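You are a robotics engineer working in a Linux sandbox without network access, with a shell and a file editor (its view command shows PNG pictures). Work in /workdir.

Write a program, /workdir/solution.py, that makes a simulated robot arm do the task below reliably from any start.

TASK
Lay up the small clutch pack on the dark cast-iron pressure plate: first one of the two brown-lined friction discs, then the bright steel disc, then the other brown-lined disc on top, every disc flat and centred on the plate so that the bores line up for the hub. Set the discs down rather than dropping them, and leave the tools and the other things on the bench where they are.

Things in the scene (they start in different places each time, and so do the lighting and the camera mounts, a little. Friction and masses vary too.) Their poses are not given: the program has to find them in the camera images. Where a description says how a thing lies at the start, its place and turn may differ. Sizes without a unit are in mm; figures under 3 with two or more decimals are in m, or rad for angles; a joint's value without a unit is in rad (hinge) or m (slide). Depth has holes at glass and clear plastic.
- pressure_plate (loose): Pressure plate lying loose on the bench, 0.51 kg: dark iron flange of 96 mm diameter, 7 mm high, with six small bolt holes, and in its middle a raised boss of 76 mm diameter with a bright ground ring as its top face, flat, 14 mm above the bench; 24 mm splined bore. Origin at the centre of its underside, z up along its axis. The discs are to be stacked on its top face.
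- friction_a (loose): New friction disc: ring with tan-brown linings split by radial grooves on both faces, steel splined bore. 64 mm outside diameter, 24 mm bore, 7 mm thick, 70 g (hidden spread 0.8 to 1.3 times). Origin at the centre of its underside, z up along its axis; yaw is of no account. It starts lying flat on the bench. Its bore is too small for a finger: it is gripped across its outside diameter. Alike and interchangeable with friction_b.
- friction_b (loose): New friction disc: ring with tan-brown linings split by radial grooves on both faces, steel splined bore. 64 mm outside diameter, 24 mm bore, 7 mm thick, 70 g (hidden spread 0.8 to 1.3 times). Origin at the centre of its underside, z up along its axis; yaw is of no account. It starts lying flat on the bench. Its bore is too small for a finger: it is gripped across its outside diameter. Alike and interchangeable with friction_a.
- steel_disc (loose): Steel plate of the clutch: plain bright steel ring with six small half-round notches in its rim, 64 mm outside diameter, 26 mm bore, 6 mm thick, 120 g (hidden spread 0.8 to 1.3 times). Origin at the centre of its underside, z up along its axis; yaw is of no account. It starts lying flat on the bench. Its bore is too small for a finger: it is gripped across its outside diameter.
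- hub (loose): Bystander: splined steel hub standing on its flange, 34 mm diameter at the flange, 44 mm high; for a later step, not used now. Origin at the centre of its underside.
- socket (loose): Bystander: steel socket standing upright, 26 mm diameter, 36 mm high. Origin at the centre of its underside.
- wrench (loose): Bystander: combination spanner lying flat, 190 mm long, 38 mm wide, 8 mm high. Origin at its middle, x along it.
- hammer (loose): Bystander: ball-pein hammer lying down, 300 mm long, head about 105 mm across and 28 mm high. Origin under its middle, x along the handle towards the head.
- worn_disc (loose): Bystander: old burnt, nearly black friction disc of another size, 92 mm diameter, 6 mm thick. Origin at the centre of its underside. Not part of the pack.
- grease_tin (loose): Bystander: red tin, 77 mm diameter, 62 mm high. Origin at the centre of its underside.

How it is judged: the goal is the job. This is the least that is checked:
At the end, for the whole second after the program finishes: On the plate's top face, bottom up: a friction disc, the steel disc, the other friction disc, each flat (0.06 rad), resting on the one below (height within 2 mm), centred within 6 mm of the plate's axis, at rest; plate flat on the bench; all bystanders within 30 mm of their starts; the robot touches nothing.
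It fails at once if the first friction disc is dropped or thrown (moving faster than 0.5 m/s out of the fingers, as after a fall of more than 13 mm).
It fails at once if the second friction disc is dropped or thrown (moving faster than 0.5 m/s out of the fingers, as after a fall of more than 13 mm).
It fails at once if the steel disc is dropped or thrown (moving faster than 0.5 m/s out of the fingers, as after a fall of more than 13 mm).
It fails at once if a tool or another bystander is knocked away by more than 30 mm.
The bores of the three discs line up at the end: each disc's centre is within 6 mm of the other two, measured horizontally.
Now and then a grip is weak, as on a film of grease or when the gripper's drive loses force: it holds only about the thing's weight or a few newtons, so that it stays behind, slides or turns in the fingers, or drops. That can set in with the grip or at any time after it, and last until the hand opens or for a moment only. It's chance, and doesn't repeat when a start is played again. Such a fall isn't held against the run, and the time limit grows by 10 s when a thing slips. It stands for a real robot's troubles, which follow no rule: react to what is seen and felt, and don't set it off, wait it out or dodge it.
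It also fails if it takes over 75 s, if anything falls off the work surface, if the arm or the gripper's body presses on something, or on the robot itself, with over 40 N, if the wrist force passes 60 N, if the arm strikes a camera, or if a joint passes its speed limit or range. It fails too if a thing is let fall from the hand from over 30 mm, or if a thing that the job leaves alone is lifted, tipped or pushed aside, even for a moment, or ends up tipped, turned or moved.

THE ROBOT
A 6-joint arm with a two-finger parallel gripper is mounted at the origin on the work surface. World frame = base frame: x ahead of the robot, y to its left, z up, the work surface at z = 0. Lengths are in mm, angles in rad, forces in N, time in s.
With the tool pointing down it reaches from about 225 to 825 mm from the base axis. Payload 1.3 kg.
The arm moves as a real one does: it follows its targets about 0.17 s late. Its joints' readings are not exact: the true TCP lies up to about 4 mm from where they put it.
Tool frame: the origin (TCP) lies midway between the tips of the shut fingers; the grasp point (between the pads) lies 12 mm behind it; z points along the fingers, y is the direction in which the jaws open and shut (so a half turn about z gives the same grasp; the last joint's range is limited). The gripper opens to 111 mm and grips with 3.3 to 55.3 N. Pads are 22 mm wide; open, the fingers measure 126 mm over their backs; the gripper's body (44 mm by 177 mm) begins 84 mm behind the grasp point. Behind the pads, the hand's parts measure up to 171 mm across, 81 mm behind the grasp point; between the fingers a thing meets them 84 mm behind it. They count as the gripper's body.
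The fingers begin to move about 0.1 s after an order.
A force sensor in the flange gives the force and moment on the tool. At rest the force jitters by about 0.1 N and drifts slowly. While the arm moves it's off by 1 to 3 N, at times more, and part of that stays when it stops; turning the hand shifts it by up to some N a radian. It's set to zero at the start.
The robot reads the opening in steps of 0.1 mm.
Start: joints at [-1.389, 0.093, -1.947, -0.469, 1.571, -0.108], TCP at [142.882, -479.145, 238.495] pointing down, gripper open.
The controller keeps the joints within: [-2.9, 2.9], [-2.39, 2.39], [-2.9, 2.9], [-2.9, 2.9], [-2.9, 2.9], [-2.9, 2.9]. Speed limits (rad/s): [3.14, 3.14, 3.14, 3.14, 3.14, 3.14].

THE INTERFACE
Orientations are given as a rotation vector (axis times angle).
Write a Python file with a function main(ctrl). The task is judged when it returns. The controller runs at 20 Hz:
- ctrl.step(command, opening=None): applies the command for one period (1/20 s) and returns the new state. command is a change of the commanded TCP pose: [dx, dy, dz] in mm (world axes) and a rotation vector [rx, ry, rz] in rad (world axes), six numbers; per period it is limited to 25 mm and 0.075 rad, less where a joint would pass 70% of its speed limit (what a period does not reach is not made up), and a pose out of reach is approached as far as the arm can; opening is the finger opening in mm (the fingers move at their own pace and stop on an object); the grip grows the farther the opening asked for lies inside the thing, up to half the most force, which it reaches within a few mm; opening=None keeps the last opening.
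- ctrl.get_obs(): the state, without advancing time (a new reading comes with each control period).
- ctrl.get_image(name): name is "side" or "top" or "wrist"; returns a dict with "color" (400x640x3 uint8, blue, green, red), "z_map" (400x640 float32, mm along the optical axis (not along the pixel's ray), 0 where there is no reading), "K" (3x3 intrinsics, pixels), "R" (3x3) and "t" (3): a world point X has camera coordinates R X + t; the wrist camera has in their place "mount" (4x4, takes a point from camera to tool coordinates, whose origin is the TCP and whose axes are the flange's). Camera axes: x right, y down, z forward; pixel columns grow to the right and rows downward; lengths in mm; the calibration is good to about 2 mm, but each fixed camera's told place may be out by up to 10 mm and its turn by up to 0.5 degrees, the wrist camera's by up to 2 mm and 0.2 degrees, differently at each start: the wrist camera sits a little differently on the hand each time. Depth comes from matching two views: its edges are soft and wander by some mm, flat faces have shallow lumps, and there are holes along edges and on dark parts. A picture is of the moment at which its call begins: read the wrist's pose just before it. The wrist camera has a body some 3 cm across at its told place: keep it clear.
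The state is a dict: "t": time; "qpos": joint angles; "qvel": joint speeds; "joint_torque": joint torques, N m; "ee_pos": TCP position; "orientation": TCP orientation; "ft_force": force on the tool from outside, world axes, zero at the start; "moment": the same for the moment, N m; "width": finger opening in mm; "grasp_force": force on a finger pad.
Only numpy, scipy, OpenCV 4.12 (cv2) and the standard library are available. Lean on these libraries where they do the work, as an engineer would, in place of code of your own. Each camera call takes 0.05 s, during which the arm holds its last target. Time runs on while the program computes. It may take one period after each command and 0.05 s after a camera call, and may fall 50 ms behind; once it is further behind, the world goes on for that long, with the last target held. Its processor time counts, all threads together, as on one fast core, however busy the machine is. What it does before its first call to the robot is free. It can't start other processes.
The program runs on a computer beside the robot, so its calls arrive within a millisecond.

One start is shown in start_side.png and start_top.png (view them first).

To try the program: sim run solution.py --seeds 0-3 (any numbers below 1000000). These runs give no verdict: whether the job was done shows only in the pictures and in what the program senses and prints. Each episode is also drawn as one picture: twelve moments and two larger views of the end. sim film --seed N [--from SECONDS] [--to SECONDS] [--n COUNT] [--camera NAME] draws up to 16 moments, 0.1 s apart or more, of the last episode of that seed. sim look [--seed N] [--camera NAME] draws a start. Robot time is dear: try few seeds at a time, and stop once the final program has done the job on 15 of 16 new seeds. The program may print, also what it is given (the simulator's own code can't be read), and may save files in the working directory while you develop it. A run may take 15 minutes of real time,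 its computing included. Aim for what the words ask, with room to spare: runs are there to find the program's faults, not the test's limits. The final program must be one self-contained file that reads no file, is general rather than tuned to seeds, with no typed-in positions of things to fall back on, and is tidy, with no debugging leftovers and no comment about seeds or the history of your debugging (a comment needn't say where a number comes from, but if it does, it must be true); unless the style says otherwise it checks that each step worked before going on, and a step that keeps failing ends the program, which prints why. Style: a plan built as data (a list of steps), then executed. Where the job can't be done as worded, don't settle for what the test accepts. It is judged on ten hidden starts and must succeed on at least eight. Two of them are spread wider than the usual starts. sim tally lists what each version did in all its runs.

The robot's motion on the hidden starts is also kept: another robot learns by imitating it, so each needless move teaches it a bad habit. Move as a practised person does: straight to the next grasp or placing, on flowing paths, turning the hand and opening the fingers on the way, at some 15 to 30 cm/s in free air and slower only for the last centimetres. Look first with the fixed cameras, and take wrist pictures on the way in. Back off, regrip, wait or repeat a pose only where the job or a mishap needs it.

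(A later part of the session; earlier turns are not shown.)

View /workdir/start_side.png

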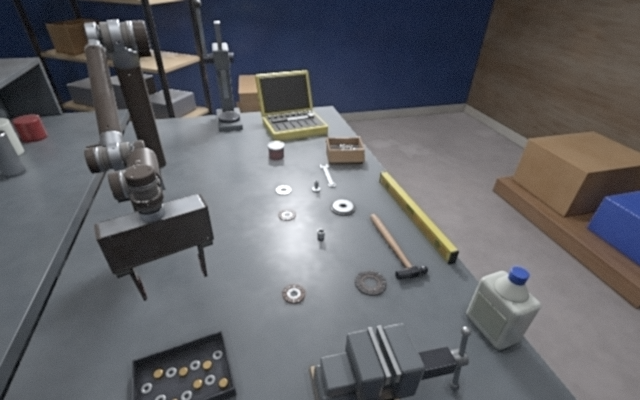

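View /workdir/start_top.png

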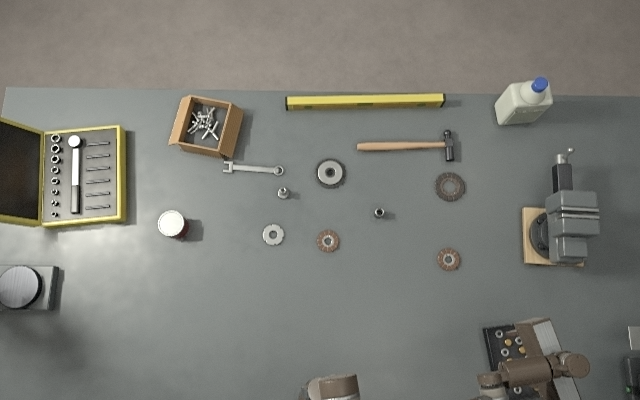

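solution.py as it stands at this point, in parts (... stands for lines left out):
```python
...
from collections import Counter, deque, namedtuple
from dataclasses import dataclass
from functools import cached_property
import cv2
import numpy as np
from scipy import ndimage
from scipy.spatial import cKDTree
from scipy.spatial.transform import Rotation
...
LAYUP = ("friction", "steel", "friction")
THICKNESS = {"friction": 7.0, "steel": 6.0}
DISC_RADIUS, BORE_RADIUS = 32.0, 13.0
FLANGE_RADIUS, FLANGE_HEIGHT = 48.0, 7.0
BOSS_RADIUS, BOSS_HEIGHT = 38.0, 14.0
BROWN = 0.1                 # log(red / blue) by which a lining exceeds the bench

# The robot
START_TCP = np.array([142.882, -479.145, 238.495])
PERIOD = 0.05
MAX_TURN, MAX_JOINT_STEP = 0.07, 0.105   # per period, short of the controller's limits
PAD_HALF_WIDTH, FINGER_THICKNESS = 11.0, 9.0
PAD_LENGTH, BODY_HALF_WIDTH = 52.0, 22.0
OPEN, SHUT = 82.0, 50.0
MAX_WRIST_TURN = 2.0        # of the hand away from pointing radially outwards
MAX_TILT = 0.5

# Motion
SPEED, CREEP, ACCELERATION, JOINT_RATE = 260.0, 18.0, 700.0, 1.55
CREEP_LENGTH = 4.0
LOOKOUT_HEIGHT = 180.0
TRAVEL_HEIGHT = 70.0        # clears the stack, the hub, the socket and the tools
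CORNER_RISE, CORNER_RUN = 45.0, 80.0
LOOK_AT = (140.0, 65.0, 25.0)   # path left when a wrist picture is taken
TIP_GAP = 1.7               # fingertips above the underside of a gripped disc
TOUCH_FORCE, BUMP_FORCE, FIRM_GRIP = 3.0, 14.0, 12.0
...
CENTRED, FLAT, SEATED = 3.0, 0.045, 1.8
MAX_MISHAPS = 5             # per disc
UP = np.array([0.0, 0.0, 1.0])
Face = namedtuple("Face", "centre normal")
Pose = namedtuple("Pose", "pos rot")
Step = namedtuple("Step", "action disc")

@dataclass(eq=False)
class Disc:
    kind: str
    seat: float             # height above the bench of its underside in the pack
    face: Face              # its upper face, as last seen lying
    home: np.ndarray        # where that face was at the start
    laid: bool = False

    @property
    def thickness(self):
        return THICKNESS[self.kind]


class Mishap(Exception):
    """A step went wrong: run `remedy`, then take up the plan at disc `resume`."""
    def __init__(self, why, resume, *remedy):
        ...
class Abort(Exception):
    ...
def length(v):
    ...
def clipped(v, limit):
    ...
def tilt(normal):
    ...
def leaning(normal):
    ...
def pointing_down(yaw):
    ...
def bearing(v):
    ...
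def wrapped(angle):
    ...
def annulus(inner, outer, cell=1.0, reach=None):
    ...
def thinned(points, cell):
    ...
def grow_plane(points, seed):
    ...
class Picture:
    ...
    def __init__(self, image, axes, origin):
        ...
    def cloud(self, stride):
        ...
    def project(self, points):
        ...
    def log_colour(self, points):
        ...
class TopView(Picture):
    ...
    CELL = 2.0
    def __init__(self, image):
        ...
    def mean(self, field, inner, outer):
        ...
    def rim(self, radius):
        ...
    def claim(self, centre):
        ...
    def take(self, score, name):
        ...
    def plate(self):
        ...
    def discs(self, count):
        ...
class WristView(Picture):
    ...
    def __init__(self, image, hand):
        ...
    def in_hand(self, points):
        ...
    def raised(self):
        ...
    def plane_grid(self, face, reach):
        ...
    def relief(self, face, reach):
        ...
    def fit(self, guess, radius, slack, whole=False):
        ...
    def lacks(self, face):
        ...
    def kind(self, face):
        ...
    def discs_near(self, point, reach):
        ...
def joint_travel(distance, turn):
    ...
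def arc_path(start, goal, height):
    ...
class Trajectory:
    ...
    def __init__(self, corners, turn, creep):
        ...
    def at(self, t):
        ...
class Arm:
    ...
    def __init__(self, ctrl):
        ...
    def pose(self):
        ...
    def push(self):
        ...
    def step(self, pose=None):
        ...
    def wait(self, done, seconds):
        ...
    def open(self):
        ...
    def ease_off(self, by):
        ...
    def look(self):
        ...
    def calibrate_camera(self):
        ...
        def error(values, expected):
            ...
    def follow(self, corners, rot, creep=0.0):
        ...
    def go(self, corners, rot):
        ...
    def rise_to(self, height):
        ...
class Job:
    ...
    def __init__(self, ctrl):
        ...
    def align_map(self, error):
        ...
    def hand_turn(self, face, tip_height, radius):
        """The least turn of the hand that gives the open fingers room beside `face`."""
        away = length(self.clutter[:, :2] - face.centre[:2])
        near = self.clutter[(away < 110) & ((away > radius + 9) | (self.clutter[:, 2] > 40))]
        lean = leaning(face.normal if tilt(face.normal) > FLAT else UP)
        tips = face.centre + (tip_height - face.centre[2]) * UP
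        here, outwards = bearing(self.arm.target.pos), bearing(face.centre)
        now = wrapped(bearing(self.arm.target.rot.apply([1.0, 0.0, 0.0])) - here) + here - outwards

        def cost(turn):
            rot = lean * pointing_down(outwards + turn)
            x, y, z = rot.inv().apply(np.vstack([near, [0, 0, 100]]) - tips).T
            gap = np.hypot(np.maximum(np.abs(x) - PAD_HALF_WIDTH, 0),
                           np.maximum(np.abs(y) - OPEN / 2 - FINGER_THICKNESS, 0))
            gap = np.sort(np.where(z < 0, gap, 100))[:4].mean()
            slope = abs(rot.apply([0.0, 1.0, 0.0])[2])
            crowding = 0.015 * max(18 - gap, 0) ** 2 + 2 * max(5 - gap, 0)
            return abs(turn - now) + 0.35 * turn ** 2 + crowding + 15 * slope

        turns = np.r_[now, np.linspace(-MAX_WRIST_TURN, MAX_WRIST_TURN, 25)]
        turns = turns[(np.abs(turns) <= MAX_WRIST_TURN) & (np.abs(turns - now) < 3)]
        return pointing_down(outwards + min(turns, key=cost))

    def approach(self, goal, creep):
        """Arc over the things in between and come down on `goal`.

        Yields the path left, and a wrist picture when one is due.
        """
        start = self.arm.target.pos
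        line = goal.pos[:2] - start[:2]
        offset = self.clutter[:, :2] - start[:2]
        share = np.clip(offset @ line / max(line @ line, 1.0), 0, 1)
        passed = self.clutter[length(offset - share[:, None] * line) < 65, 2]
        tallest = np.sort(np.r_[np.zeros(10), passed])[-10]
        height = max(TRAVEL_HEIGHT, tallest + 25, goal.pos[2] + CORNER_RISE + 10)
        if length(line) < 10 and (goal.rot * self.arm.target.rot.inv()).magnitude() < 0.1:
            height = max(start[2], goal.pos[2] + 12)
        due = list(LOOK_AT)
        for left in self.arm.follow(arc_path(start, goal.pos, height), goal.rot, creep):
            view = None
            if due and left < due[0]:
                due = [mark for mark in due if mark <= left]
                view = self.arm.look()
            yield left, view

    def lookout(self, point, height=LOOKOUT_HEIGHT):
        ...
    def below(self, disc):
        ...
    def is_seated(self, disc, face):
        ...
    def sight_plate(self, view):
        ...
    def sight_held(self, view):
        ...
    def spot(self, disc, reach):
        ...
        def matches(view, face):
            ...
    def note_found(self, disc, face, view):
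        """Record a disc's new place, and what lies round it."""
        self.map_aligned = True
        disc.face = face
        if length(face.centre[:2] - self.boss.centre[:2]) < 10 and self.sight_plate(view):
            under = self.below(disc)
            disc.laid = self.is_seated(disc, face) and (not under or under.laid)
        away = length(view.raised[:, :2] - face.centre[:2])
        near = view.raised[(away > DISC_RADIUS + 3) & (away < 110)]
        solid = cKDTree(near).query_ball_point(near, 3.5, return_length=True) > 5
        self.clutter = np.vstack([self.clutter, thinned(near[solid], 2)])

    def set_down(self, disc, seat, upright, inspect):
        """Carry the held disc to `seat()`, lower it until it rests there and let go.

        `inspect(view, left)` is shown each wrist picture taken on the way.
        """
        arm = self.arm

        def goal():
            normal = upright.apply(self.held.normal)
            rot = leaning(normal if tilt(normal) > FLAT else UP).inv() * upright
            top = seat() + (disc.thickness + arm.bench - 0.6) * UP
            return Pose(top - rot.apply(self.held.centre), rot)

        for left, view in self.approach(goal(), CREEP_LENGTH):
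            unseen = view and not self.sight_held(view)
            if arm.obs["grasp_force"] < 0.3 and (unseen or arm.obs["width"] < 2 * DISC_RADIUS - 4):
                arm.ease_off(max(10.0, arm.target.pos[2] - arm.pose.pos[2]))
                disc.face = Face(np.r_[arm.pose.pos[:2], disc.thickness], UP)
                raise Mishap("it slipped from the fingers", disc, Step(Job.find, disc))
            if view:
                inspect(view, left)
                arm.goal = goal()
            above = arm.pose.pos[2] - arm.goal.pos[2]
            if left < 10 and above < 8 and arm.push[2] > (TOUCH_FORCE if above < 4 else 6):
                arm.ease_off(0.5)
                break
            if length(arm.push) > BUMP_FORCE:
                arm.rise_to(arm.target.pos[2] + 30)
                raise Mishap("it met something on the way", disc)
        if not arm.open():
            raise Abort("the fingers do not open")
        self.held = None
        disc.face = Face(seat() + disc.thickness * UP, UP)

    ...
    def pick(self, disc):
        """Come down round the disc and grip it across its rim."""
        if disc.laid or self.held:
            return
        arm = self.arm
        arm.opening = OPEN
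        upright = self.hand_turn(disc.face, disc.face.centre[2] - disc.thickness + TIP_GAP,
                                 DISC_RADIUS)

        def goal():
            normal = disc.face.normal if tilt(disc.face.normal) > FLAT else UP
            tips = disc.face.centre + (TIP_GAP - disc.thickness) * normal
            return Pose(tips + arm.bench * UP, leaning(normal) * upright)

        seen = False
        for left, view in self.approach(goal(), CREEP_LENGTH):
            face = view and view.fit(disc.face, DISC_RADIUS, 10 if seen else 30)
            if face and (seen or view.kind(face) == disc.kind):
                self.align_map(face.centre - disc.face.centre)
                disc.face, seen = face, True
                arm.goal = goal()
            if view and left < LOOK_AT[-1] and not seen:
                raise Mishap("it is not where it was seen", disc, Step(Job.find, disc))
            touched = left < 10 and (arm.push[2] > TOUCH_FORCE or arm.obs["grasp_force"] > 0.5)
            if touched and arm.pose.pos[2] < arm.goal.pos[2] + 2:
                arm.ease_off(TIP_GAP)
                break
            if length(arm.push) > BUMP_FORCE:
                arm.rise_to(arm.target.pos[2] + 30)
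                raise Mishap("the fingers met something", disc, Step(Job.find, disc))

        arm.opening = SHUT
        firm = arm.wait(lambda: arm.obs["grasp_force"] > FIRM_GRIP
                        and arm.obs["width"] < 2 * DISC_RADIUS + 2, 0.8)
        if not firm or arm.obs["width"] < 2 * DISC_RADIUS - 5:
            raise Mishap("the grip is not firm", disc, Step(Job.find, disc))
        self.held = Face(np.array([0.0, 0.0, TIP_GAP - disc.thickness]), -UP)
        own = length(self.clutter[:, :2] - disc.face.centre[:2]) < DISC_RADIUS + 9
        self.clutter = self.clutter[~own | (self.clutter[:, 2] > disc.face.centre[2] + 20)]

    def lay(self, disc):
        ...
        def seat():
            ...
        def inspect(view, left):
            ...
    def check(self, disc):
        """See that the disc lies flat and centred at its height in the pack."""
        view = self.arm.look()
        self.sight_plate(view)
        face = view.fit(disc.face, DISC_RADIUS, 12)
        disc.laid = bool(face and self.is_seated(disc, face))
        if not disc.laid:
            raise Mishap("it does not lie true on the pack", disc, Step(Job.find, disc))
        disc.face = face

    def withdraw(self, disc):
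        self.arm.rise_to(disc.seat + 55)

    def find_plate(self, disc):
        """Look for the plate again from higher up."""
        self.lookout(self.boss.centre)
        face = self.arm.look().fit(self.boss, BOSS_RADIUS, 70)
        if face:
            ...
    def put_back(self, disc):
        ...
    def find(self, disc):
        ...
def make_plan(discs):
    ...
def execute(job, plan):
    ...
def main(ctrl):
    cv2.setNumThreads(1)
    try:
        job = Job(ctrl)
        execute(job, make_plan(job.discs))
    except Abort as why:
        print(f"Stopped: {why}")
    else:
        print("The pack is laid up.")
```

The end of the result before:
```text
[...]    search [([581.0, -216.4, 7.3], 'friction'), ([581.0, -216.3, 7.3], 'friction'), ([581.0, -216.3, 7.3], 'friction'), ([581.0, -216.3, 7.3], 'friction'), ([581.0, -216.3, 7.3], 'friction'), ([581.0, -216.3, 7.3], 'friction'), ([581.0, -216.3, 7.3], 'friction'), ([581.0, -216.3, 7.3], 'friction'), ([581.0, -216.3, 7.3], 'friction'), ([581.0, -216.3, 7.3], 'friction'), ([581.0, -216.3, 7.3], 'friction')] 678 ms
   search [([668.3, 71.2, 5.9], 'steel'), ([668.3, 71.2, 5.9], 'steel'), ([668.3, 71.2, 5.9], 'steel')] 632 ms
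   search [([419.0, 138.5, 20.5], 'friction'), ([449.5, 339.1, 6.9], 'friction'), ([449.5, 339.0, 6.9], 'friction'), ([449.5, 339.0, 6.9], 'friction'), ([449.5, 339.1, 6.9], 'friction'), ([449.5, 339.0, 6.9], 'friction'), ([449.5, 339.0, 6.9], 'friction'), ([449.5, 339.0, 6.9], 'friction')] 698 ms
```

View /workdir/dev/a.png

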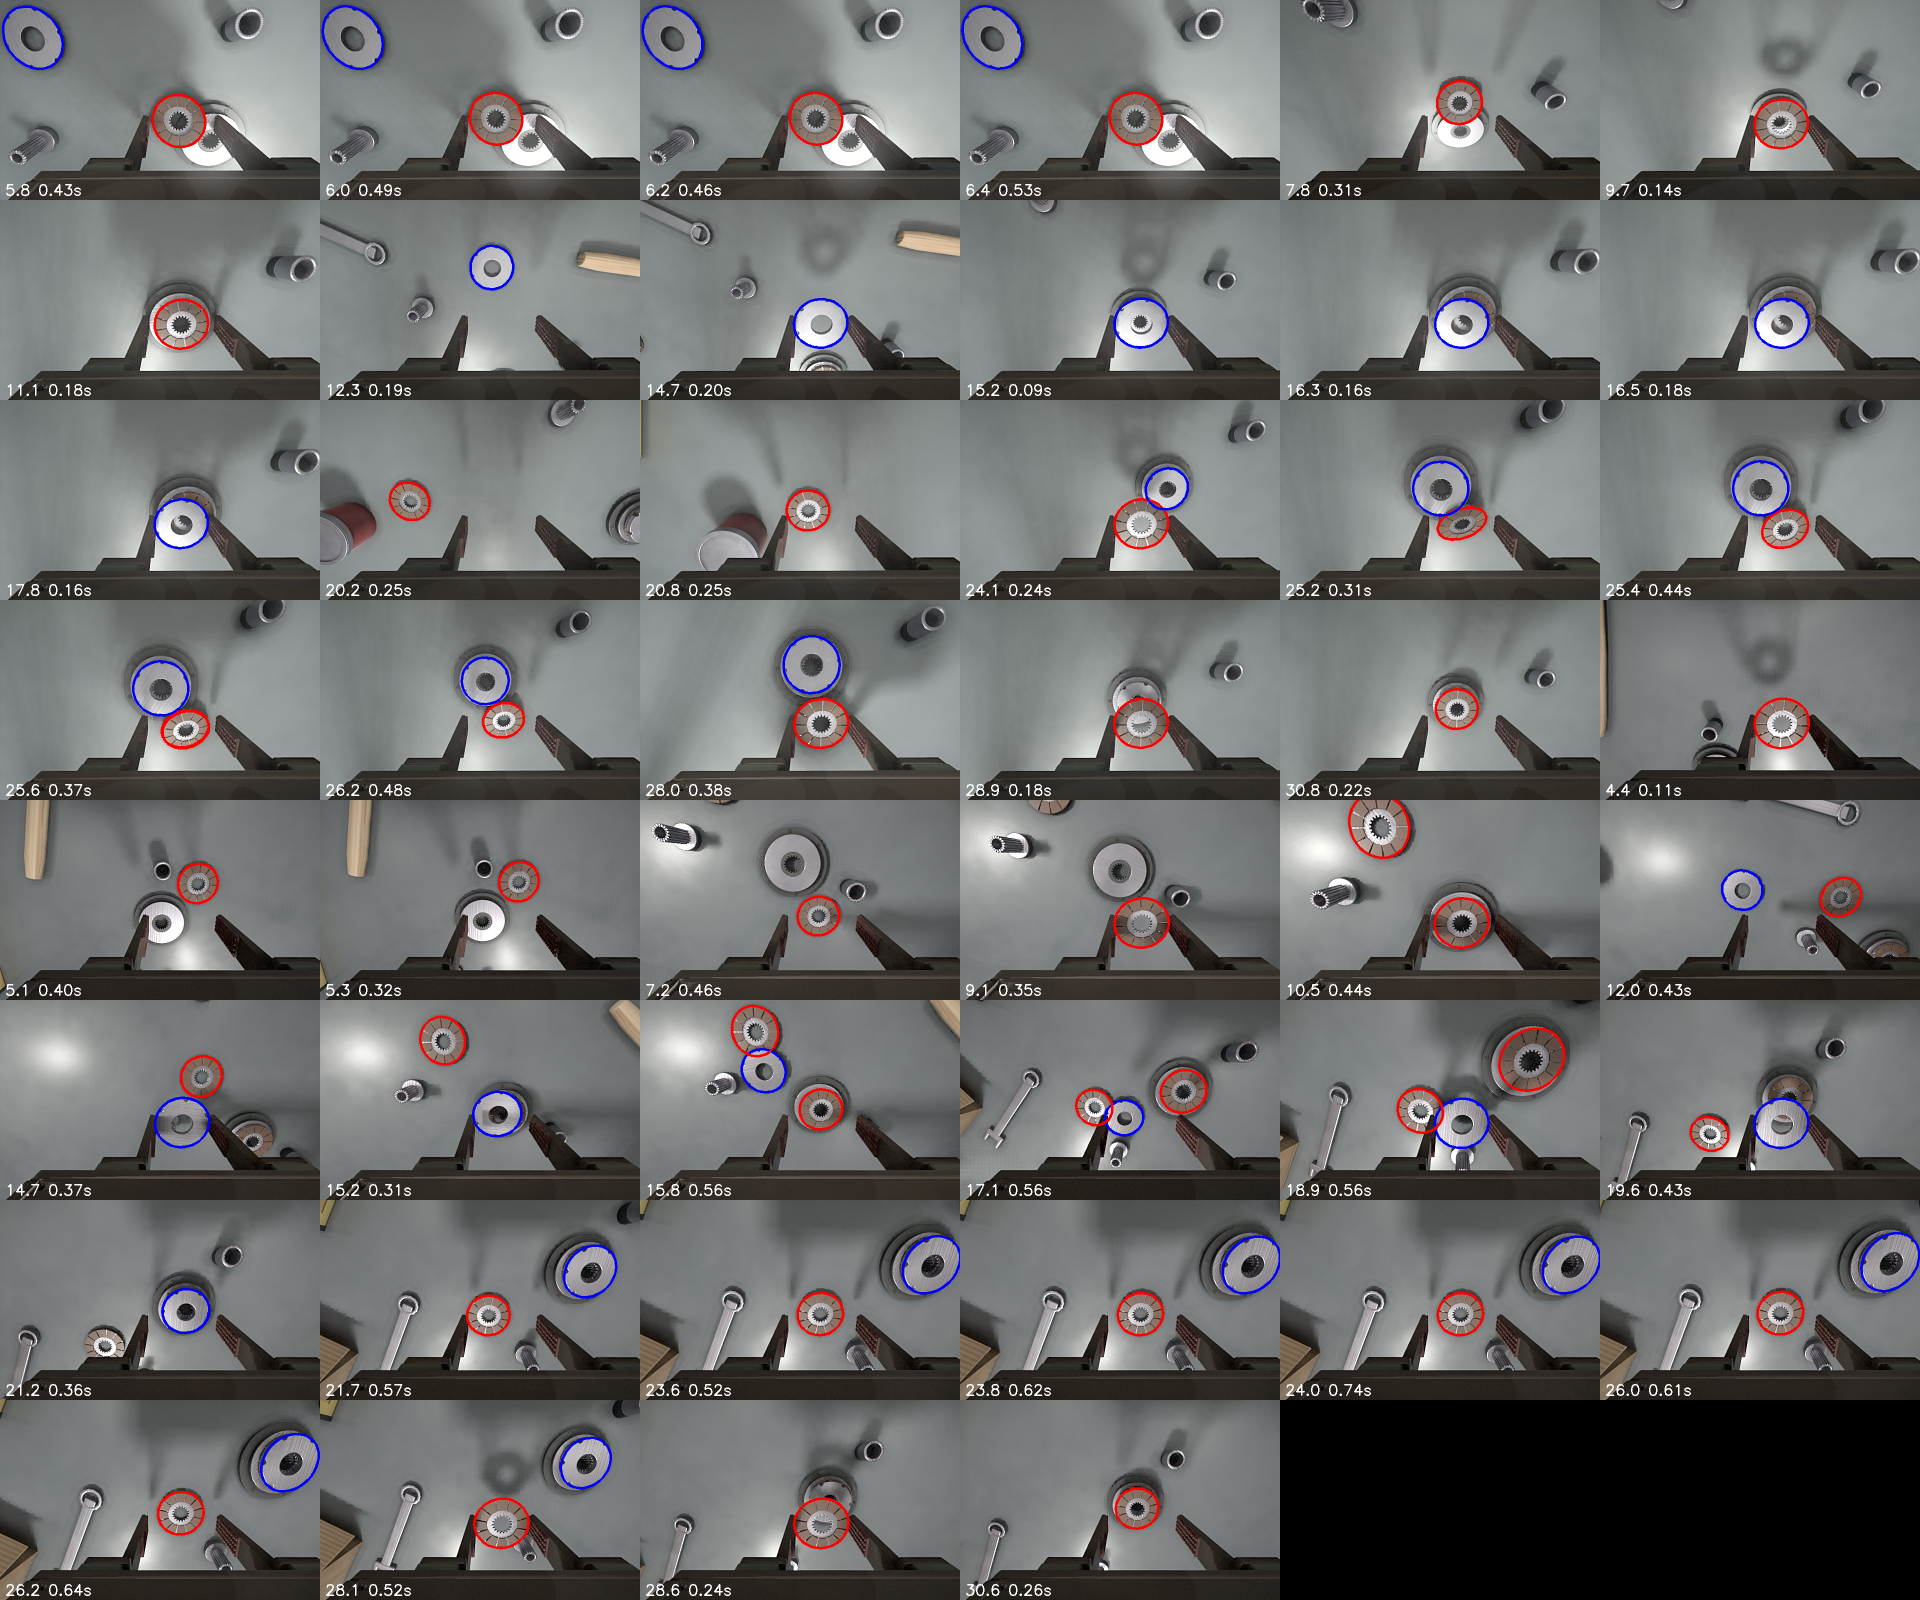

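```bash
cd /workdir; python - <<'E'
exec(open('dev/ed.py').read())
rep("PAD_HALF_WIDTH, FINGER_THICKNESS = 11.0, 9.0\n","")
rep("OPEN, SHUT = 82.0, 50.0\n",'''OPEN, SHUT = 82.0, 50.0
HAND = (                    # centre and half size in tool x, y; height above the fingertips
    ((0.0, 0.0), (11.0, OPEN / 2 + 9.0), 0.0),      # the open fingers
    ((0.0, 0.0), (BODY_HALF_WIDTH, 89.0), 80.0),    # the gripper's body
    ((80.0, -23.0), (20.0, 20.0), 135.0),           # the wrist camera
)
''')
between("            x, y, z = rot.inv().apply(np.vstack","            slope = abs",'''            local = rot.inv().apply(near - tips)
            gaps = [length(np.maximum(np.abs(local[-local[:, 2] > height, :2] - centre) - half, 0))
                    for centre, half, height in HAND]
            gap = np.sort(np.concatenate([*gaps, np.full(4, 100.0)]))[:4].mean()
''')
rep("near = self.clutter[(away < 110) & ((away > radius + 9) | (self.clutter[:, 2] > 40))]","z = self.clutter[:, 2]\n        near = self.clutter[(away < np.where(z > 70, 130, 80)) & ((away > radius + 9) | (z > 40))]")
rep("that gives the open fingers room beside `face`","that leaves it room when it is down at `face`")
between("        passed = self.clutter[","        height = max(TRAVEL",'''        aside = length(offset - share[:, None] * line)
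        passed = [self.clutter[aside < length(np.abs(centre) + half) + 14, 2] - above
                  for centre, half, above in HAND]
        tallest = np.sort(np.concatenate([*passed, np.zeros(10)]))[-10]
''')
rep('''        disc.face = face

    def withdraw''','''        disc.face, disc.offset = face, length(face.centre[:2] - self.boss.centre[:2])

    def withdraw''')
rep("    laid: bool = False\n","    laid: bool = False\n    offset: float = np.nan  # from the plate's axis, once laid\n")
rep('''        print("The pack is laid up.")''','''        offsets = ", ".join(f"{disc.offset:.1f}" for disc in job.discs)
        print(f"The pack is laid up; the discs lie {offsets} mm off the plate's axis.")''')
rep("    def withdraw(self, disc):\n",'    def withdraw(self, disc):\n        """Lift the open hand clear of the pack."""\n')
rep("def approach(self, goal, creep):","def approach(self, goal):")
s=s.replace("self.approach(goal(), CREEP_LENGTH)","self.approach(goal())")
rep("goal.rot, creep):","goal.rot, CREEP_LENGTH):")
save()
E
cat solution.py; awk 'length>100' solution.py
```

```text
"""Lay up a clutch pack (friction, steel, friction) on the pressure plate.

The top camera finds the parts roughly; wrist depth pictures taken on the way in
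line the hand up. The job is a list of steps. A step that goes wrong raises a
Mishap naming the steps that put it right. Lengths in mm, angles in rad.
"""
from collections import Counter, deque, namedtuple
from dataclasses import dataclass
from functools import cached_property

import cv2
import numpy as np
from scipy import ndimage
from scipy.spatial import cKDTree
from scipy.spatial.transform import Rotation

# The parts
LAYUP = ("friction", "steel", "friction")
THICKNESS = {"friction": 7.0, "steel": 6.0}
DISC_RADIUS, BORE_RADIUS = 32.0, 13.0
FLANGE_RADIUS, FLANGE_HEIGHT = 48.0, 7.0
BOSS_RADIUS, BOSS_HEIGHT = 38.0, 14.0
BROWN = 0.1                 # log(red / blue) by which a lining exceeds the bench

# The robot
START_TCP = np.array([142.882, -479.145, 238.495])
PERIOD = 0.05
MAX_TURN, MAX_JOINT_STEP = 0.07, 0.105   # per period, short of the controller's limits
PAD_LENGTH, BODY_HALF_WIDTH = 52.0, 22.0
OPEN, SHUT = 82.0, 50.0
HAND = (                    # centre and half size in tool x, y; height above the fingertips
    ((0.0, 0.0), (11.0, OPEN / 2 + 9.0), 0.0),      # the open fingers
    ((0.0, 0.0), (BODY_HALF_WIDTH, 89.0), 80.0),    # the gripper's body
    ((80.0, -23.0), (20.0, 20.0), 135.0),           # the wrist camera
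)
MAX_WRIST_TURN = 2.0        # of the hand away from pointing radially outwards
MAX_TILT = 0.5

# Motion
SPEED, CREEP, ACCELERATION, JOINT_RATE = 260.0, 18.0, 700.0, 1.55
CREEP_LENGTH = 4.0
LOOKOUT_HEIGHT = 180.0
TRAVEL_HEIGHT = 70.0        # clears the stack, the hub, the socket and the tools
CORNER_RISE, CORNER_RUN = 45.0, 80.0
LOOK_AT = (140.0, 65.0, 25.0)   # path left when a wrist picture is taken
TIP_GAP = 1.7               # fingertips above the underside of a gripped disc
TOUCH_FORCE, BUMP_FORCE, FIRM_GRIP = 3.0, 14.0, 12.0

# Checks
CENTRED, FLAT, SEATED = 3.0, 0.045, 1.8
MAX_MISHAPS = 5             # per disc

UP = np.array([0.0, 0.0, 1.0])

Face = namedtuple("Face", "centre normal")
Pose = namedtuple("Pose", "pos rot")
Step = namedtuple("Step", "action disc")


@dataclass(eq=False)
class Disc:
    kind: str
    seat: float             # height above the bench of its underside in the pack
    face: Face              # its upper face, as last seen lying
    home: np.ndarray        # where that face was at the start
    laid: bool = False
    offset: float = np.nan  # from the plate's axis, once laid

    @property
    def thickness(self):
        return THICKNESS[self.kind]


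class Mishap(Exception):
    """A step went wrong: run `remedy`, then take up the plan at disc `resume`."""

    def __init__(self, why, resume, *remedy):
        super().__init__(why)
        self.resume, self.remedy = resume, list(remedy)


class Abort(Exception):
    """The job cannot go on."""


# ---------------------------------------------------------------- geometry

def length(v):
    return np.linalg.norm(v, axis=-1)


def clipped(v, limit):
    return v * min(1.0, limit / max(length(v), 1e-9))


def tilt(normal):
    return np.arccos(np.clip(normal[2], -1.0, 1.0))


def leaning(normal):
    """The shortest rotation from the vertical towards `normal`, as far as the hand may tilt."""
    axis = np.cross(UP, normal)
    return Rotation.from_rotvec(axis / max(length(axis), 1e-9) * min(tilt(normal), MAX_TILT))


def pointing_down(yaw):
    return Rotation.from_euler("xz", [np.pi, yaw])


def bearing(v):
    return np.arctan2(v[1], v[0])


def wrapped(angle):
    return (angle + np.pi) % (2 * np.pi) - np.pi


def annulus(inner, outer, cell=1.0, reach=None):
    """An anti-aliased ring on a square grid, and the polar angle of each cell."""
    n = int((reach or outer) / cell) + 1
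    y, x = np.mgrid[-n:n + 1, -n:n + 1].astype(np.float32)
    r = np.hypot(x, y)
    ring = np.clip(r - inner / cell + 0.5, 0, 1) * np.clip(outer / cell - r + 0.5, 0, 1)
    return ring, np.arctan2(y, x)


def thinned(points, cell):
    """One point for each occupied cell of the ground plan."""
    return points[np.unique(points[:, :2] // cell @ [1, 1j], return_index=True)[1]]


def grow_plane(points, seed):
    """The plane grown from the patch round `seed`, or None if few points share it."""
    inliers = points[length(points - seed) < 8]
    for tolerance in (3.0, 3.0, 2.5, 2.0, 1.5, 1.0):
        if len(inliers) < 15:
            return None
        centre = inliers.mean(0)
        normal = np.linalg.eigh(np.cov(inliers.T))[1][:, 0]
        inliers = points[np.abs((points - centre) @ normal) < tolerance]
    return Face(centre, normal * np.sign(normal[2])) if len(inliers) > 90 else None


# -------------------------------------------------------------- perception

class Picture:
    """A colour and depth picture from a camera with pose (axes, origin) in the world."""

    def __init__(self, image, axes, origin):
        self.colour, self.K = image["color"], image["K"]
        self.axes, self.origin = axes, origin
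        self.depth = cv2.medianBlur(image["z_map"], 3)
        self.depth[self.depth <= 0] = np.nan

    def cloud(self, stride):
        rows, cols = self.depth.shape
        v, u = np.mgrid[0:rows:stride, 0:cols:stride]
        z = self.depth[::stride, ::stride]
        rays = np.stack([u * z, v * z, z], -1)[np.isfinite(z)]
        return rays @ (self.axes @ np.linalg.inv(self.K)).T + self.origin

    def project(self, points):
        p = (points - self.origin) @ (self.axes @ self.K.T)
        return (p[..., :2] / p[..., 2:]).astype(np.float32), p[..., 2]

    def log_colour(self, points):
        pixels, _ = self.project(points)
        colour = cv2.remap(self.colour, pixels, None, cv2.INTER_CUBIC,
                           borderMode=cv2.BORDER_REPLICATE)
        return np.log(colour.astype(np.float32) + 10)


class TopView(Picture):
    """The top camera's picture, redrawn as a map of the bench within the arm's reach."""

    CELL = 2.0

    def __init__(self, image):
        super().__init__(image, image["R"].T, -image["R"].T @ image["t"])
        x, y = np.mgrid[150:850:self.CELL, -650:650:self.CELL]
        self.grid = np.stack([x, y, np.full_like(x, THICKNESS["friction"])], -1)
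        colour = self.log_colour(self.grid)
        self.grey, self.red = colour.mean(2), colour[..., 2] - colour[..., 0]
        gx, gy = cv2.Sobel(colour, -1, 1, 0) / 8, cv2.Sobel(colour, -1, 0, 1) / 8
        energy = (gx * gx + gy * gy).mean(2)
        # Edge direction as a doubled angle, so that it holds for either sign of contrast.
        self.edge = [e.mean(2) / (energy + 0.02 ** 2) for e in (gx * gx - gy * gy, 2 * gx * gy)]
        self.large_rim = self.rim(FLANGE_RADIUS - 1)    # the plate and the worn disc

        points = self.cloud(1)
        points = points[(points[:, 0] > x.min()) & (np.abs(points[:, 1]) < y.max())]
        points[:, 2] -= np.median(points[np.abs(points[:, 2]) < 30, 2])
        raised = points[(points[:, 2] > 16) & (points[:, 2] < 200)]
        self.clutter = np.vstack([raised, self.grid[energy > 0.045 ** 2]])
        tall = raised[raised[:, 2] > 45, :2]
        self.free = length(self.grid[..., :2]) < 825
        cells = np.rint((tall - self.grid[0, 0, :2]) / self.CELL).astype(int)
        covered = np.zeros_like(self.free)
        covered[tuple(np.minimum(cells, np.array(covered.shape) - 1).T)] = True
        self.free &= ~ndimage.maximum_filter(covered, 9)

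    def mean(self, field, inner, outer):
        ring, _ = annulus(inner, outer, self.CELL)
        return cv2.filter2D(field, -1, ring / ring.sum())

    def rim(self, radius):
        """How well the edges round each cell follow a circle of this radius, 0 to 1."""
        ring, angle = annulus(radius - 2, radius + 2, self.CELL)
        score = sum(cv2.filter2D(edge, -1, ring * wave(2 * angle) / ring.sum())
                    for edge, wave in zip(self.edge, (np.cos, np.sin)))
        return np.clip(score, 0, 1)

    def claim(self, centre):
        self.free &= length(self.grid[..., :2] - centre[:2]) > 25

    def take(self, score, name):
        """The cell with the best score among those not yet claimed."""
        score = score * self.free
        best = np.unravel_index(score.argmax(), score.shape)
        if score[best] < 0.35:
            raise Abort(f"the top camera does not show {name}")
        self.claim(self.grid[best])
        return best

    def plate(self):
        bright = self.mean(self.grey, 21, 34) - self.mean(self.grey, 41, 46)
        rims = (self.large_rim + self.rim(BOSS_RADIUS) + self.rim(15)) / 3
        return self.grid[self.take(rims * np.clip(bright / 0.3, 0, 1), "the plate")]

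    def discs(self, count):
        """The centres of this many discs, the least brown first."""
        rims = np.sqrt(self.rim(DISC_RADIUS) * self.rim(BORE_RADIUS)) - 0.4 * self.large_rim
        brown = self.mean(self.red, 20, 29) - self.mean(self.red, 36, 42)
        cells = [self.take(rims + brown, "every disc") for _ in range(count)]
        return [self.grid[cell] for cell in sorted(cells, key=lambda cell: brown[cell])]


class WristView(Picture):
    """A wrist picture, with heights counted from the bench that it shows."""

    def __init__(self, image, hand):
        mount = image["mount"]
        super().__init__(image, hand.rot.as_matrix() @ mount[:3, :3],
                         hand.pos + hand.rot.apply(mount[:3, 3]))
        points = self.cloud(8)
        low = points[np.abs(points[:, 2]) < 12]
        nearest = np.argsort(length(low - hand.pos))[:len(low) // 2]
        self.bench = np.median(low[nearest, 2]) if len(nearest) else 0.0
        self.origin = self.origin - self.bench * UP
        self.hand = Pose(hand.pos - self.bench * UP, hand.rot)

    def in_hand(self, points):
        return self.hand.rot.inv().apply(points - self.hand.pos)

    @cached_property
    def raised(self):
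        """The points of all that stands above the bench, without the hand."""
        points = self.cloud(2)
        points = points[points[:, 2] > 3]
        x, y, z = self.in_hand(points).T
        return points[(z > 3) | (z > -40) & ((np.abs(y) < 24) | (np.abs(x) > 16))]

    def plane_grid(self, face, reach):
        """A 1 mm grid in the plane of `face`, and the two directions that span it."""
        first = np.cross([0.0, 1.0, 0.0], face.normal)
        first /= length(first)
        axes = np.array([first, np.cross(face.normal, first)])
        cells = np.mgrid[-reach:reach + 1, -reach:reach + 1].transpose(1, 2, 0)
        return face.centre + cells @ axes, axes

    def relief(self, face, reach):
        """How far what is seen through each grid cell lies above the plane of `face`."""
        grid, axes = self.plane_grid(face, reach)
        pixels, expected = self.project(grid)
        seen = cv2.remap(self.depth, pixels, None, cv2.INTER_LINEAR, borderValue=np.nan)
        return (1 - seen / expected) * ((self.origin - face.centre) @ face.normal), axes

    def fit(self, guess, radius, slack, whole=False):
        """The round face of this radius within `slack` of the guess, or None.

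        It may be partly hidden, unless it is asked for `whole`.
        """
        rim = (annulus(radius - 4, radius)[0], annulus(radius, radius + 4)[0])
        margin = (len(rim[1]) - len(rim[0])) // 2
        kernel = np.pad(rim[0], margin) / rim[0].sum() - rim[1] / rim[1].sum()
        half = len(kernel) // 2
        height, axes = self.relief(guess, half + slack)
        on_face = height[np.abs(height) < 3]
        if on_face.size < 150:
            return None
        level = np.median(on_face)
        height -= level
        hidden = ndimage.maximum_filter(height > 3, 5) | np.isnan(height)
        solid = np.where(hidden, 0, np.clip(height + 2.2, -1, 1)).astype(np.float32)
        votes = cv2.matchTemplate(solid, kernel, cv2.TM_CCORR)
        i, j = np.unravel_index(votes.argmax(), votes.shape)
        if not (0 < i < 2 * slack and 0 < j < 2 * slack):
            return None
        window = np.s_[i:i + len(kernel), j:j + len(kernel)]
        visible = (np.abs(kernel) * ~hidden[window]).sum() / 2
        if visible < 0.25 or votes[i, j] / 2 < 0.62 * visible:
            return None

        top = (annulus(17, radius - 3, reach=radius + 4)[0] > 0.5) & ~hidden[window]
        flat = top & (np.abs(height[window]) < 2.5)
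        if flat.sum() < max(60, 0.8 * top.sum()):
            return None
        cells = np.argwhere(flat) - half
        *slope, rise = np.linalg.lstsq(np.c_[cells, np.ones(len(cells))],
                                       height[window][flat], rcond=None)[0]
        if flat.sum() < 1200:       # too little in sight to tell the slope
            if whole:
                return None
            slope, rise = np.zeros(2), np.median(height[window][flat])
        between = [(c - a) / (2 * (2 * b - a - c) + 1e-9)
                   for a, b, c in (votes[i - 1:i + 2, j], votes[i, j - 1:j + 2])]
        centre = guess.centre + (np.array([i, j]) - slack + between) @ axes
        ray = (self.origin - centre) / ((self.origin - centre) @ guess.normal)
        normal = guess.normal - np.array(slope) @ axes
        return Face(centre + (level + rise) * ray, normal / length(normal))

    def lacks(self, face):
        """Whether the picture looks through much of where a disc's upper face should be."""
        height, _ = self.relief(face, 29)
        return np.sum(height[annulus(18, 28)[0] > 0.5] < -4) > 200

    def kind(self, face):
        colour = self.log_colour(self.plane_grid(face, 30)[0])
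        lining = annulus(21, 28, reach=29)[0] > 0.5
        whole = np.log(np.median(self.colour[::8, ::8], axis=(0, 1)) + 10)
        red = np.median((colour[..., 2] - colour[..., 0])[lining]) - (whole[2] - whole[0])
        return "friction" if red > BROWN else "steel"

    def discs_near(self, point, reach):
        """Yield the upper faces of discs at any height and tilt, nearest to `point` first."""
        points = self.raised[length(self.raised[:, :2] - point[:2]) < reach]
        points = thinned(points[points[:, 2] < max(point[2] + 30, 80)], 2.5)
        tree = cKDTree(points)
        seeds = thinned(points, 9)
        tried = []
        for seed in seeds[np.argsort(length(seeds - point))]:
            if any(length(seed - f.centre) < 25 and abs((seed - f.centre) @ f.normal) < 2.5
                   for f in tried):
                continue
            around = points[tree.query_ball_point(seed, 45)]
            plane = grow_plane(around, seed)
            if plane is None or plane.normal[2] < 0.5:
                continue
            tried.append(plane)
            face = self.fit(plane, DISC_RADIUS, 32)
            face = face and self.fit(face, DISC_RADIUS, 5)
            face = face and self.fit(face, DISC_RADIUS, 5, whole=True)
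            if face:
                yield face


# ------------------------------------------------------------------ motion

def joint_travel(distance, turn):
< truncated lines 360-543 >
...IGHT
        for kind in LAYUP:
            centre = np.r_[found[kind].pop(0)[:2], THICKNESS[kind]]
            self.discs.append(Disc(kind, seat, Face(centre, UP), centre))
            seat += THICKNESS[kind]
        self.clutter = top.clutter
        self.map_aligned = False
        self.held = None            # the gripped disc's upper face, in tool coordinates

    # Shared by the steps

    def align_map(self, error):
        """Shift all that the top camera saw by its error at the first wrist sighting."""
        if self.map_aligned:
            return
        self.map_aligned = True
        shift = np.r_[error[:2], 0.0]
        self.clutter = self.clutter + shift
        self.boss = Face(self.boss.centre + shift, UP)
        for disc in self.discs:
            disc.face = Face(disc.face.centre + shift, UP)
            disc.home = disc.home + shift

    def hand_turn(self, face, tip_height, radius):
        """The least turn of the hand that leaves it room when it is down at `face`."""
        away = length(self.clutter[:, :2] - face.centre[:2])
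        z = self.clutter[:, 2]
        near = self.clutter[(away < np.where(z > 70, 130, 80)) & ((away > radius + 9) | (z > 40))]
        lean = leaning(face.normal if tilt(face.normal) > FLAT else UP)
        tips = face.centre + (tip_height - face.centre[2]) * UP
        here, outwards = bearing(self.arm.target.pos), bearing(face.centre)
        now = wrapped(bearing(self.arm.target.rot.apply([1.0, 0.0, 0.0])) - here) + here - outwards

        def cost(turn):
            rot = lean * pointing_down(outwards + turn)
            local = rot.inv().apply(near - tips)
            gaps = [length(np.maximum(np.abs(local[-local[:, 2] > height, :2] - centre) - half, 0))
                    for centre, half, height in HAND]
            gap = np.sort(np.concatenate([*gaps, np.full(4, 100.0)]))[:4].mean()
            slope = abs(rot.apply([0.0, 1.0, 0.0])[2])
            crowding = 0.015 * max(18 - gap, 0) ** 2 + 2 * max(5 - gap, 0)
            return abs(turn - now) + 0.35 * turn ** 2 + crowding + 15 * slope

        turns = np.r_[now, np.linspace(-MAX_WRIST_TURN, MAX_WRIST_TURN, 25)]
        turns = turns[(np.abs(turns) <= MAX_WRIST_TURN) & (np.abs(turns - now) < 3)]
        return pointing_down(outwards + min(turns, key=cost))

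    def approach(self, goal):
        """Arc over the things in between and come down on `goal`.

        Yields the path left, and a wrist picture when one is due.
        """
        start = self.arm.target.pos
        line = goal.pos[:2] - start[:2]
        offset = self.clutter[:, :2] - start[:2]
        share = np.clip(offset @ line / max(line @ line, 1.0), 0, 1)
        aside = length(offset - share[:, None] * line)
        passed = [self.clutter[aside < length(np.abs(centre) + half) + 14, 2] - above
                  for centre, half, above in HAND]
        tallest = np.sort(np.concatenate([*passed, np.zeros(10)]))[-10]
        height = max(TRAVEL_HEIGHT, tallest + 25, goal.pos[2] + CORNER_RISE + 10)
        if length(line) < 10 and (goal.rot * self.arm.target.rot.inv()).magnitude() < 0.1:
            height = max(start[2], goal.pos[2] + 12)
        due = list(LOOK_AT)
        for left in self.arm.follow(arc_path(start, goal.pos, height), goal.rot, CREEP_LENGTH):
            view = None
            if due and left < due[0]:
                due = [mark for mark in due if mark <= left]
                view = self.arm.look()
            yield left, view

    def lookout(self, point, height=LOOKOUT_HEIGHT):
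        """Go up to where the wrist camera sees `point` past the fingers."""
        upright = self.hand_turn(Face(point, UP), height, 0.0)
        goal = np.r_[point[:2], height] - upright.apply([65.0, 0.0, 0.0])
        self.arm.go(arc_path(self.arm.target.pos, goal, height), upright)

    def below(self, disc):
        index = self.discs.index(disc)
        return self.discs[index - 1] if index else None

    def is_seated(self, disc, face):
        return (length(face.centre[:2] - self.boss.centre[:2]) < CENTRED
                and tilt(face.normal) < FLAT
                and abs(face.centre[2] - disc.seat - disc.thickness) < SEATED)

    def sight_plate(self, view):
        """Find the plate's axis from its boss or, where discs hide that, from its flange."""
        for radius, drop in ((BOSS_RADIUS, 0.0), (FLANGE_RADIUS, BOSS_HEIGHT - FLANGE_HEIGHT)):
            face = view.fit(Face(self.boss.centre - drop * UP, UP), radius, 28)
            if face:
                self.boss = Face(face.centre + drop * UP, UP)
                return True
        return False

    def sight_held(self, view):
        guess = Face(view.hand.pos + view.hand.rot.apply(self.held.centre),
                     view.hand.rot.apply(self.held.normal))
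        face = view.fit(guess, DISC_RADIUS, 12)
        if not face and self.arm.obs["grasp_force"] > 0:
            face = next((f for f in view.discs_near(guess.centre, 40)
                         if length(f.centre - guess.centre) < 20), None)
        if face:
            self.held = Face(view.in_hand(face.centre), view.hand.rot.inv().apply(face.normal))
        return face is not None

    def spot(self, disc, reach):
        """Search wrist pictures for the disc, until two agree: it may still be moving."""
        twins = [d.face.centre for d in self.discs if d is not disc and d.kind == disc.kind]

        def matches(view, face):
            return view.kind(face) == disc.kind and all(
                length(face.centre - c) > 15 or abs(face.centre[2] - c[2]) > 4 for c in twins)

        faces = []
        for _ in range(10):
            view = self.arm.look()
            faces.append(next((face for face in view.discs_near(disc.face.centre, reach)
                               if matches(view, face)), None))
            last = faces[-2:]
            if len(last) == 2 and not any(last):
                break
            if len(last) == 2 and all(last) and length(last[0].centre - last[1].centre) < 1:
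                self.note_found(disc, faces[-1], view)
                return True
            self.arm.step()
        return False

    def note_found(self, disc, face, view):
        """Record a disc's new place, and what lies round it."""
        self.map_aligned = True
        disc.face = face
        if length(face.centre[:2] - self.boss.centre[:2]) < 10 and self.sight_plate(view):
            under = self.below(disc)
            disc.laid = self.is_seated(disc, face) and (not under or under.laid)
        away = length(view.raised[:, :2] - face.centre[:2])
        near = view.raised[(away > DISC_RADIUS + 3) & (away < 110)]
        solid = cKDTree(near).query_ball_point(near, 3.5, return_length=True) > 5
        self.clutter = np.vstack([self.clutter, thinned(near[solid], 2)])

    def set_down(self, disc, seat, upright, inspect):
        """Carry the held disc to `seat()`, lower it until it rests there and let go.

        `inspect(view, left)` is shown each wrist picture taken on the way.
        """
        arm = self.arm

        def goal():
            normal = upright.apply(self.held.normal)
            rot = leaning(normal if tilt(normal) > FLAT else UP).inv() * upright
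            top = seat() + (disc.thickness + arm.bench - 0.6) * UP
            return Pose(top - rot.apply(self.held.centre), rot)

        for left, view in self.approach(goal()):
            unseen = view and not self.sight_held(view)
            if arm.obs["grasp_force"] < 0.3 and (unseen or arm.obs["width"] < 2 * DISC_RADIUS - 4):
                arm.ease_off(max(10.0, arm.target.pos[2] - arm.pose.pos[2]))
                disc.face = Face(np.r_[arm.pose.pos[:2], disc.thickness], UP)
                raise Mishap("it slipped from the fingers", disc, Step(Job.find, disc))
            if view:
                inspect(view, left)
                arm.goal = goal()
            above = arm.pose.pos[2] - arm.goal.pos[2]
            if left < 10 and above < 8 and arm.push[2] > (TOUCH_FORCE if above < 4 else 6):
                arm.ease_off(0.5)
                break
            if length(arm.push) > BUMP_FORCE:
                arm.rise_to(arm.target.pos[2] + 30)
                raise Mishap("it met something on the way", disc)
        if not arm.open():
            raise Abort("the fingers do not open")
        self.held = None
        disc.face = Face(seat() + disc.thickness * UP, UP)

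    # The steps

    def pick(self, disc):
        """Come down round the disc and grip it across its rim."""
        if disc.laid or self.held:
            return
        arm = self.arm
        arm.opening = OPEN
        upright = self.hand_turn(disc.face, disc.face.centre[2] - disc.thickness + TIP_GAP,
                                 DISC_RADIUS)

        def goal():
            normal = disc.face.normal if tilt(disc.face.normal) > FLAT else UP
            tips = disc.face.centre + (TIP_GAP - disc.thickness) * normal
            return Pose(tips + arm.bench * UP, leaning(normal) * upright)

        seen = False
        for left, view in self.approach(goal()):
            face = view and view.fit(disc.face, DISC_RADIUS, 10 if seen else 30)
            if face and (seen or view.kind(face) == disc.kind):
                self.align_map(face.centre - disc.face.centre)
                disc.face, seen = face, True
                arm.goal = goal()
            if view and left < LOOK_AT[-1] and not seen:
                raise Mishap("it is not where it was seen", disc, Step(Job.find, disc))
            touched = left < 10 and (arm.push[2] > TOUCH_FORCE or arm.obs["grasp_force"] > 0.5)
            if touched and arm.pose.pos[2] < arm.goal.pos[2] + 2:
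                arm.ease_off(TIP_GAP)
                break
            if length(arm.push) > BUMP_FORCE:
                arm.rise_to(arm.target.pos[2] + 30)
                raise Mishap("the fingers met something", disc, Step(Job.find, disc))

        arm.opening = SHUT
        firm = arm.wait(lambda: arm.obs["grasp_force"] > FIRM_GRIP
                        and arm.obs["width"] < 2 * DISC_RADIUS + 2, 0.8)
        if not firm or arm.obs["width"] < 2 * DISC_RADIUS - 5:
            raise Mishap("the grip is not firm", disc, Step(Job.find, disc))
        self.held = Face(np.array([0.0, 0.0, TIP_GAP - disc.thickness]), -UP)
        own = length(self.clutter[:, :2] - disc.face.centre[:2]) < DISC_RADIUS + 9
        self.clutter = self.clutter[~own | (self.clutter[:, 2] > disc.face.centre[2] + 20)]

    def lay(self, disc):
        """Set the held disc down on the pack, on the plate's axis."""
        if disc.laid:
            return
        under = self.below(disc)
        plate_seen, offsets = False, []

        def seat():
            return self.boss.centre + (disc.seat - BOSS_HEIGHT) * UP

        def inspect(view, left):
            nonlocal plate_seen
            if self.sight_plate(view):
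                plate_seen = True
                face = under and view.fit(Face(seat(), UP), DISC_RADIUS, 12)
                if face:
                    offsets.append(length(face.centre[:2] - seat()[:2]))
                elif under and view.lacks(Face(seat(), UP)):     # and not merely hidden
                    offsets.append(np.inf)
            if left >= LOOK_AT[-1]:
                return
            if not plate_seen:
                raise Mishap("the plate is not where it was seen", disc,
                             Step(Job.find_plate, disc))
            if offsets and min(offsets) > CENTRED + 1:
                under.laid = False
                raise Mishap("the disc below has shifted", under,
                             Step(Job.put_back, disc), Step(Job.find, under))

        self.set_down(disc, seat, self.hand_turn(self.boss, disc.seat + TIP_GAP, FLANGE_RADIUS),
                      inspect)

    def check(self, disc):
        """See that the disc lies flat and centred at its height in the pack."""
        view = self.arm.look()
        self.sight_plate(view)
        face = view.fit(disc.face, DISC_RADIUS, 12)
        disc.laid = bool(face and self.is_seated(disc, face))
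        if not disc.laid:
            raise Mishap("it does not lie true on the pack", disc, Step(Job.find, disc))
        disc.face, disc.offset = face, length(face.centre[:2] - self.boss.centre[:2])

    def withdraw(self, disc):
        """Lift the open hand clear of the pack."""
        self.arm.rise_to(disc.seat + 55)

    def find_plate(self, disc):
        """Look for the plate again from higher up."""
        self.lookout(self.boss.centre)
        face = self.arm.look().fit(self.boss, BOSS_RADIUS, 70)
        if face:
            self.boss = Face(face.centre, UP)

    def put_back(self, disc):
        """Free the hand by returning the held disc to where it started."""
        upright = self.hand_turn(Face(disc.home, UP), TIP_GAP, DISC_RADIUS)
        self.set_down(disc, lambda: disc.home - disc.thickness * UP, upright, lambda *_: None)

    def find(self, disc):
        """Look for a disc that has gone astray: from here, from higher up, then from the top."""
        arm = self.arm
        arm.open()
        self.held = None
        if self.spot(disc, 110):
            return
        self.lookout(disc.face.centre)
        if self.spot(disc, 300):
            return
        arm.go(np.array([arm.target.pos, START_TCP]), pointing_down(bearing(START_TCP)))
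        top = TopView(self.ctrl.get_image("top"))
        for other in self.discs:
            if other is not disc:
                top.claim(other.face.centre)
        disc.face = Face(top.discs(1)[0], UP)
        self.lookout(disc.face.centre, START_TCP[2])
        if not self.spot(disc, 150):
            raise Abort(f"the {disc.kind} disc cannot be found")


def make_plan(discs):
    steps = [Step(action, disc) for disc in discs for action in (Job.pick, Job.lay, Job.check)]
    return steps + [Step(Job.withdraw, discs[-1]), Step(Job.check, discs[-1])]


def execute(job, plan):
    todo, mishaps = deque(plan), Counter()
    while todo:
        action, disc = todo.popleft()
        try:
            action(job, disc)
        except Mishap as mishap:
            report = f"{action.__name__}, disc {job.discs.index(disc) + 1} ({disc.kind}): {mishap}"
            mishaps[disc] += 1
            if mishaps[disc] > MAX_MISHAPS:
                raise Abort(f"too many mishaps; the last at {report}") from mishap
            print(f"Retrying after {report}")
            todo = deque(mishap.remedy + plan[plan.index(Step(Job.pick, mishap.resume)):])


def main(ctrl):
    cv2.setNumThreads(1)
    try:
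        job = Job(ctrl)
        execute(job, make_plan(job.discs))
    except Abort as why:
        print(f"Stopped: {why}")
    else:
        offsets = ", ".join(f"{disc.offset:.1f}" for disc in job.discs)
        print(f"The pack is laid up; the discs lie {offsets} mm off the plate's axis.")
                           Rotation.from_rotvec(twist) * Rotation.from_rotvec(turned * turn) * first))
```

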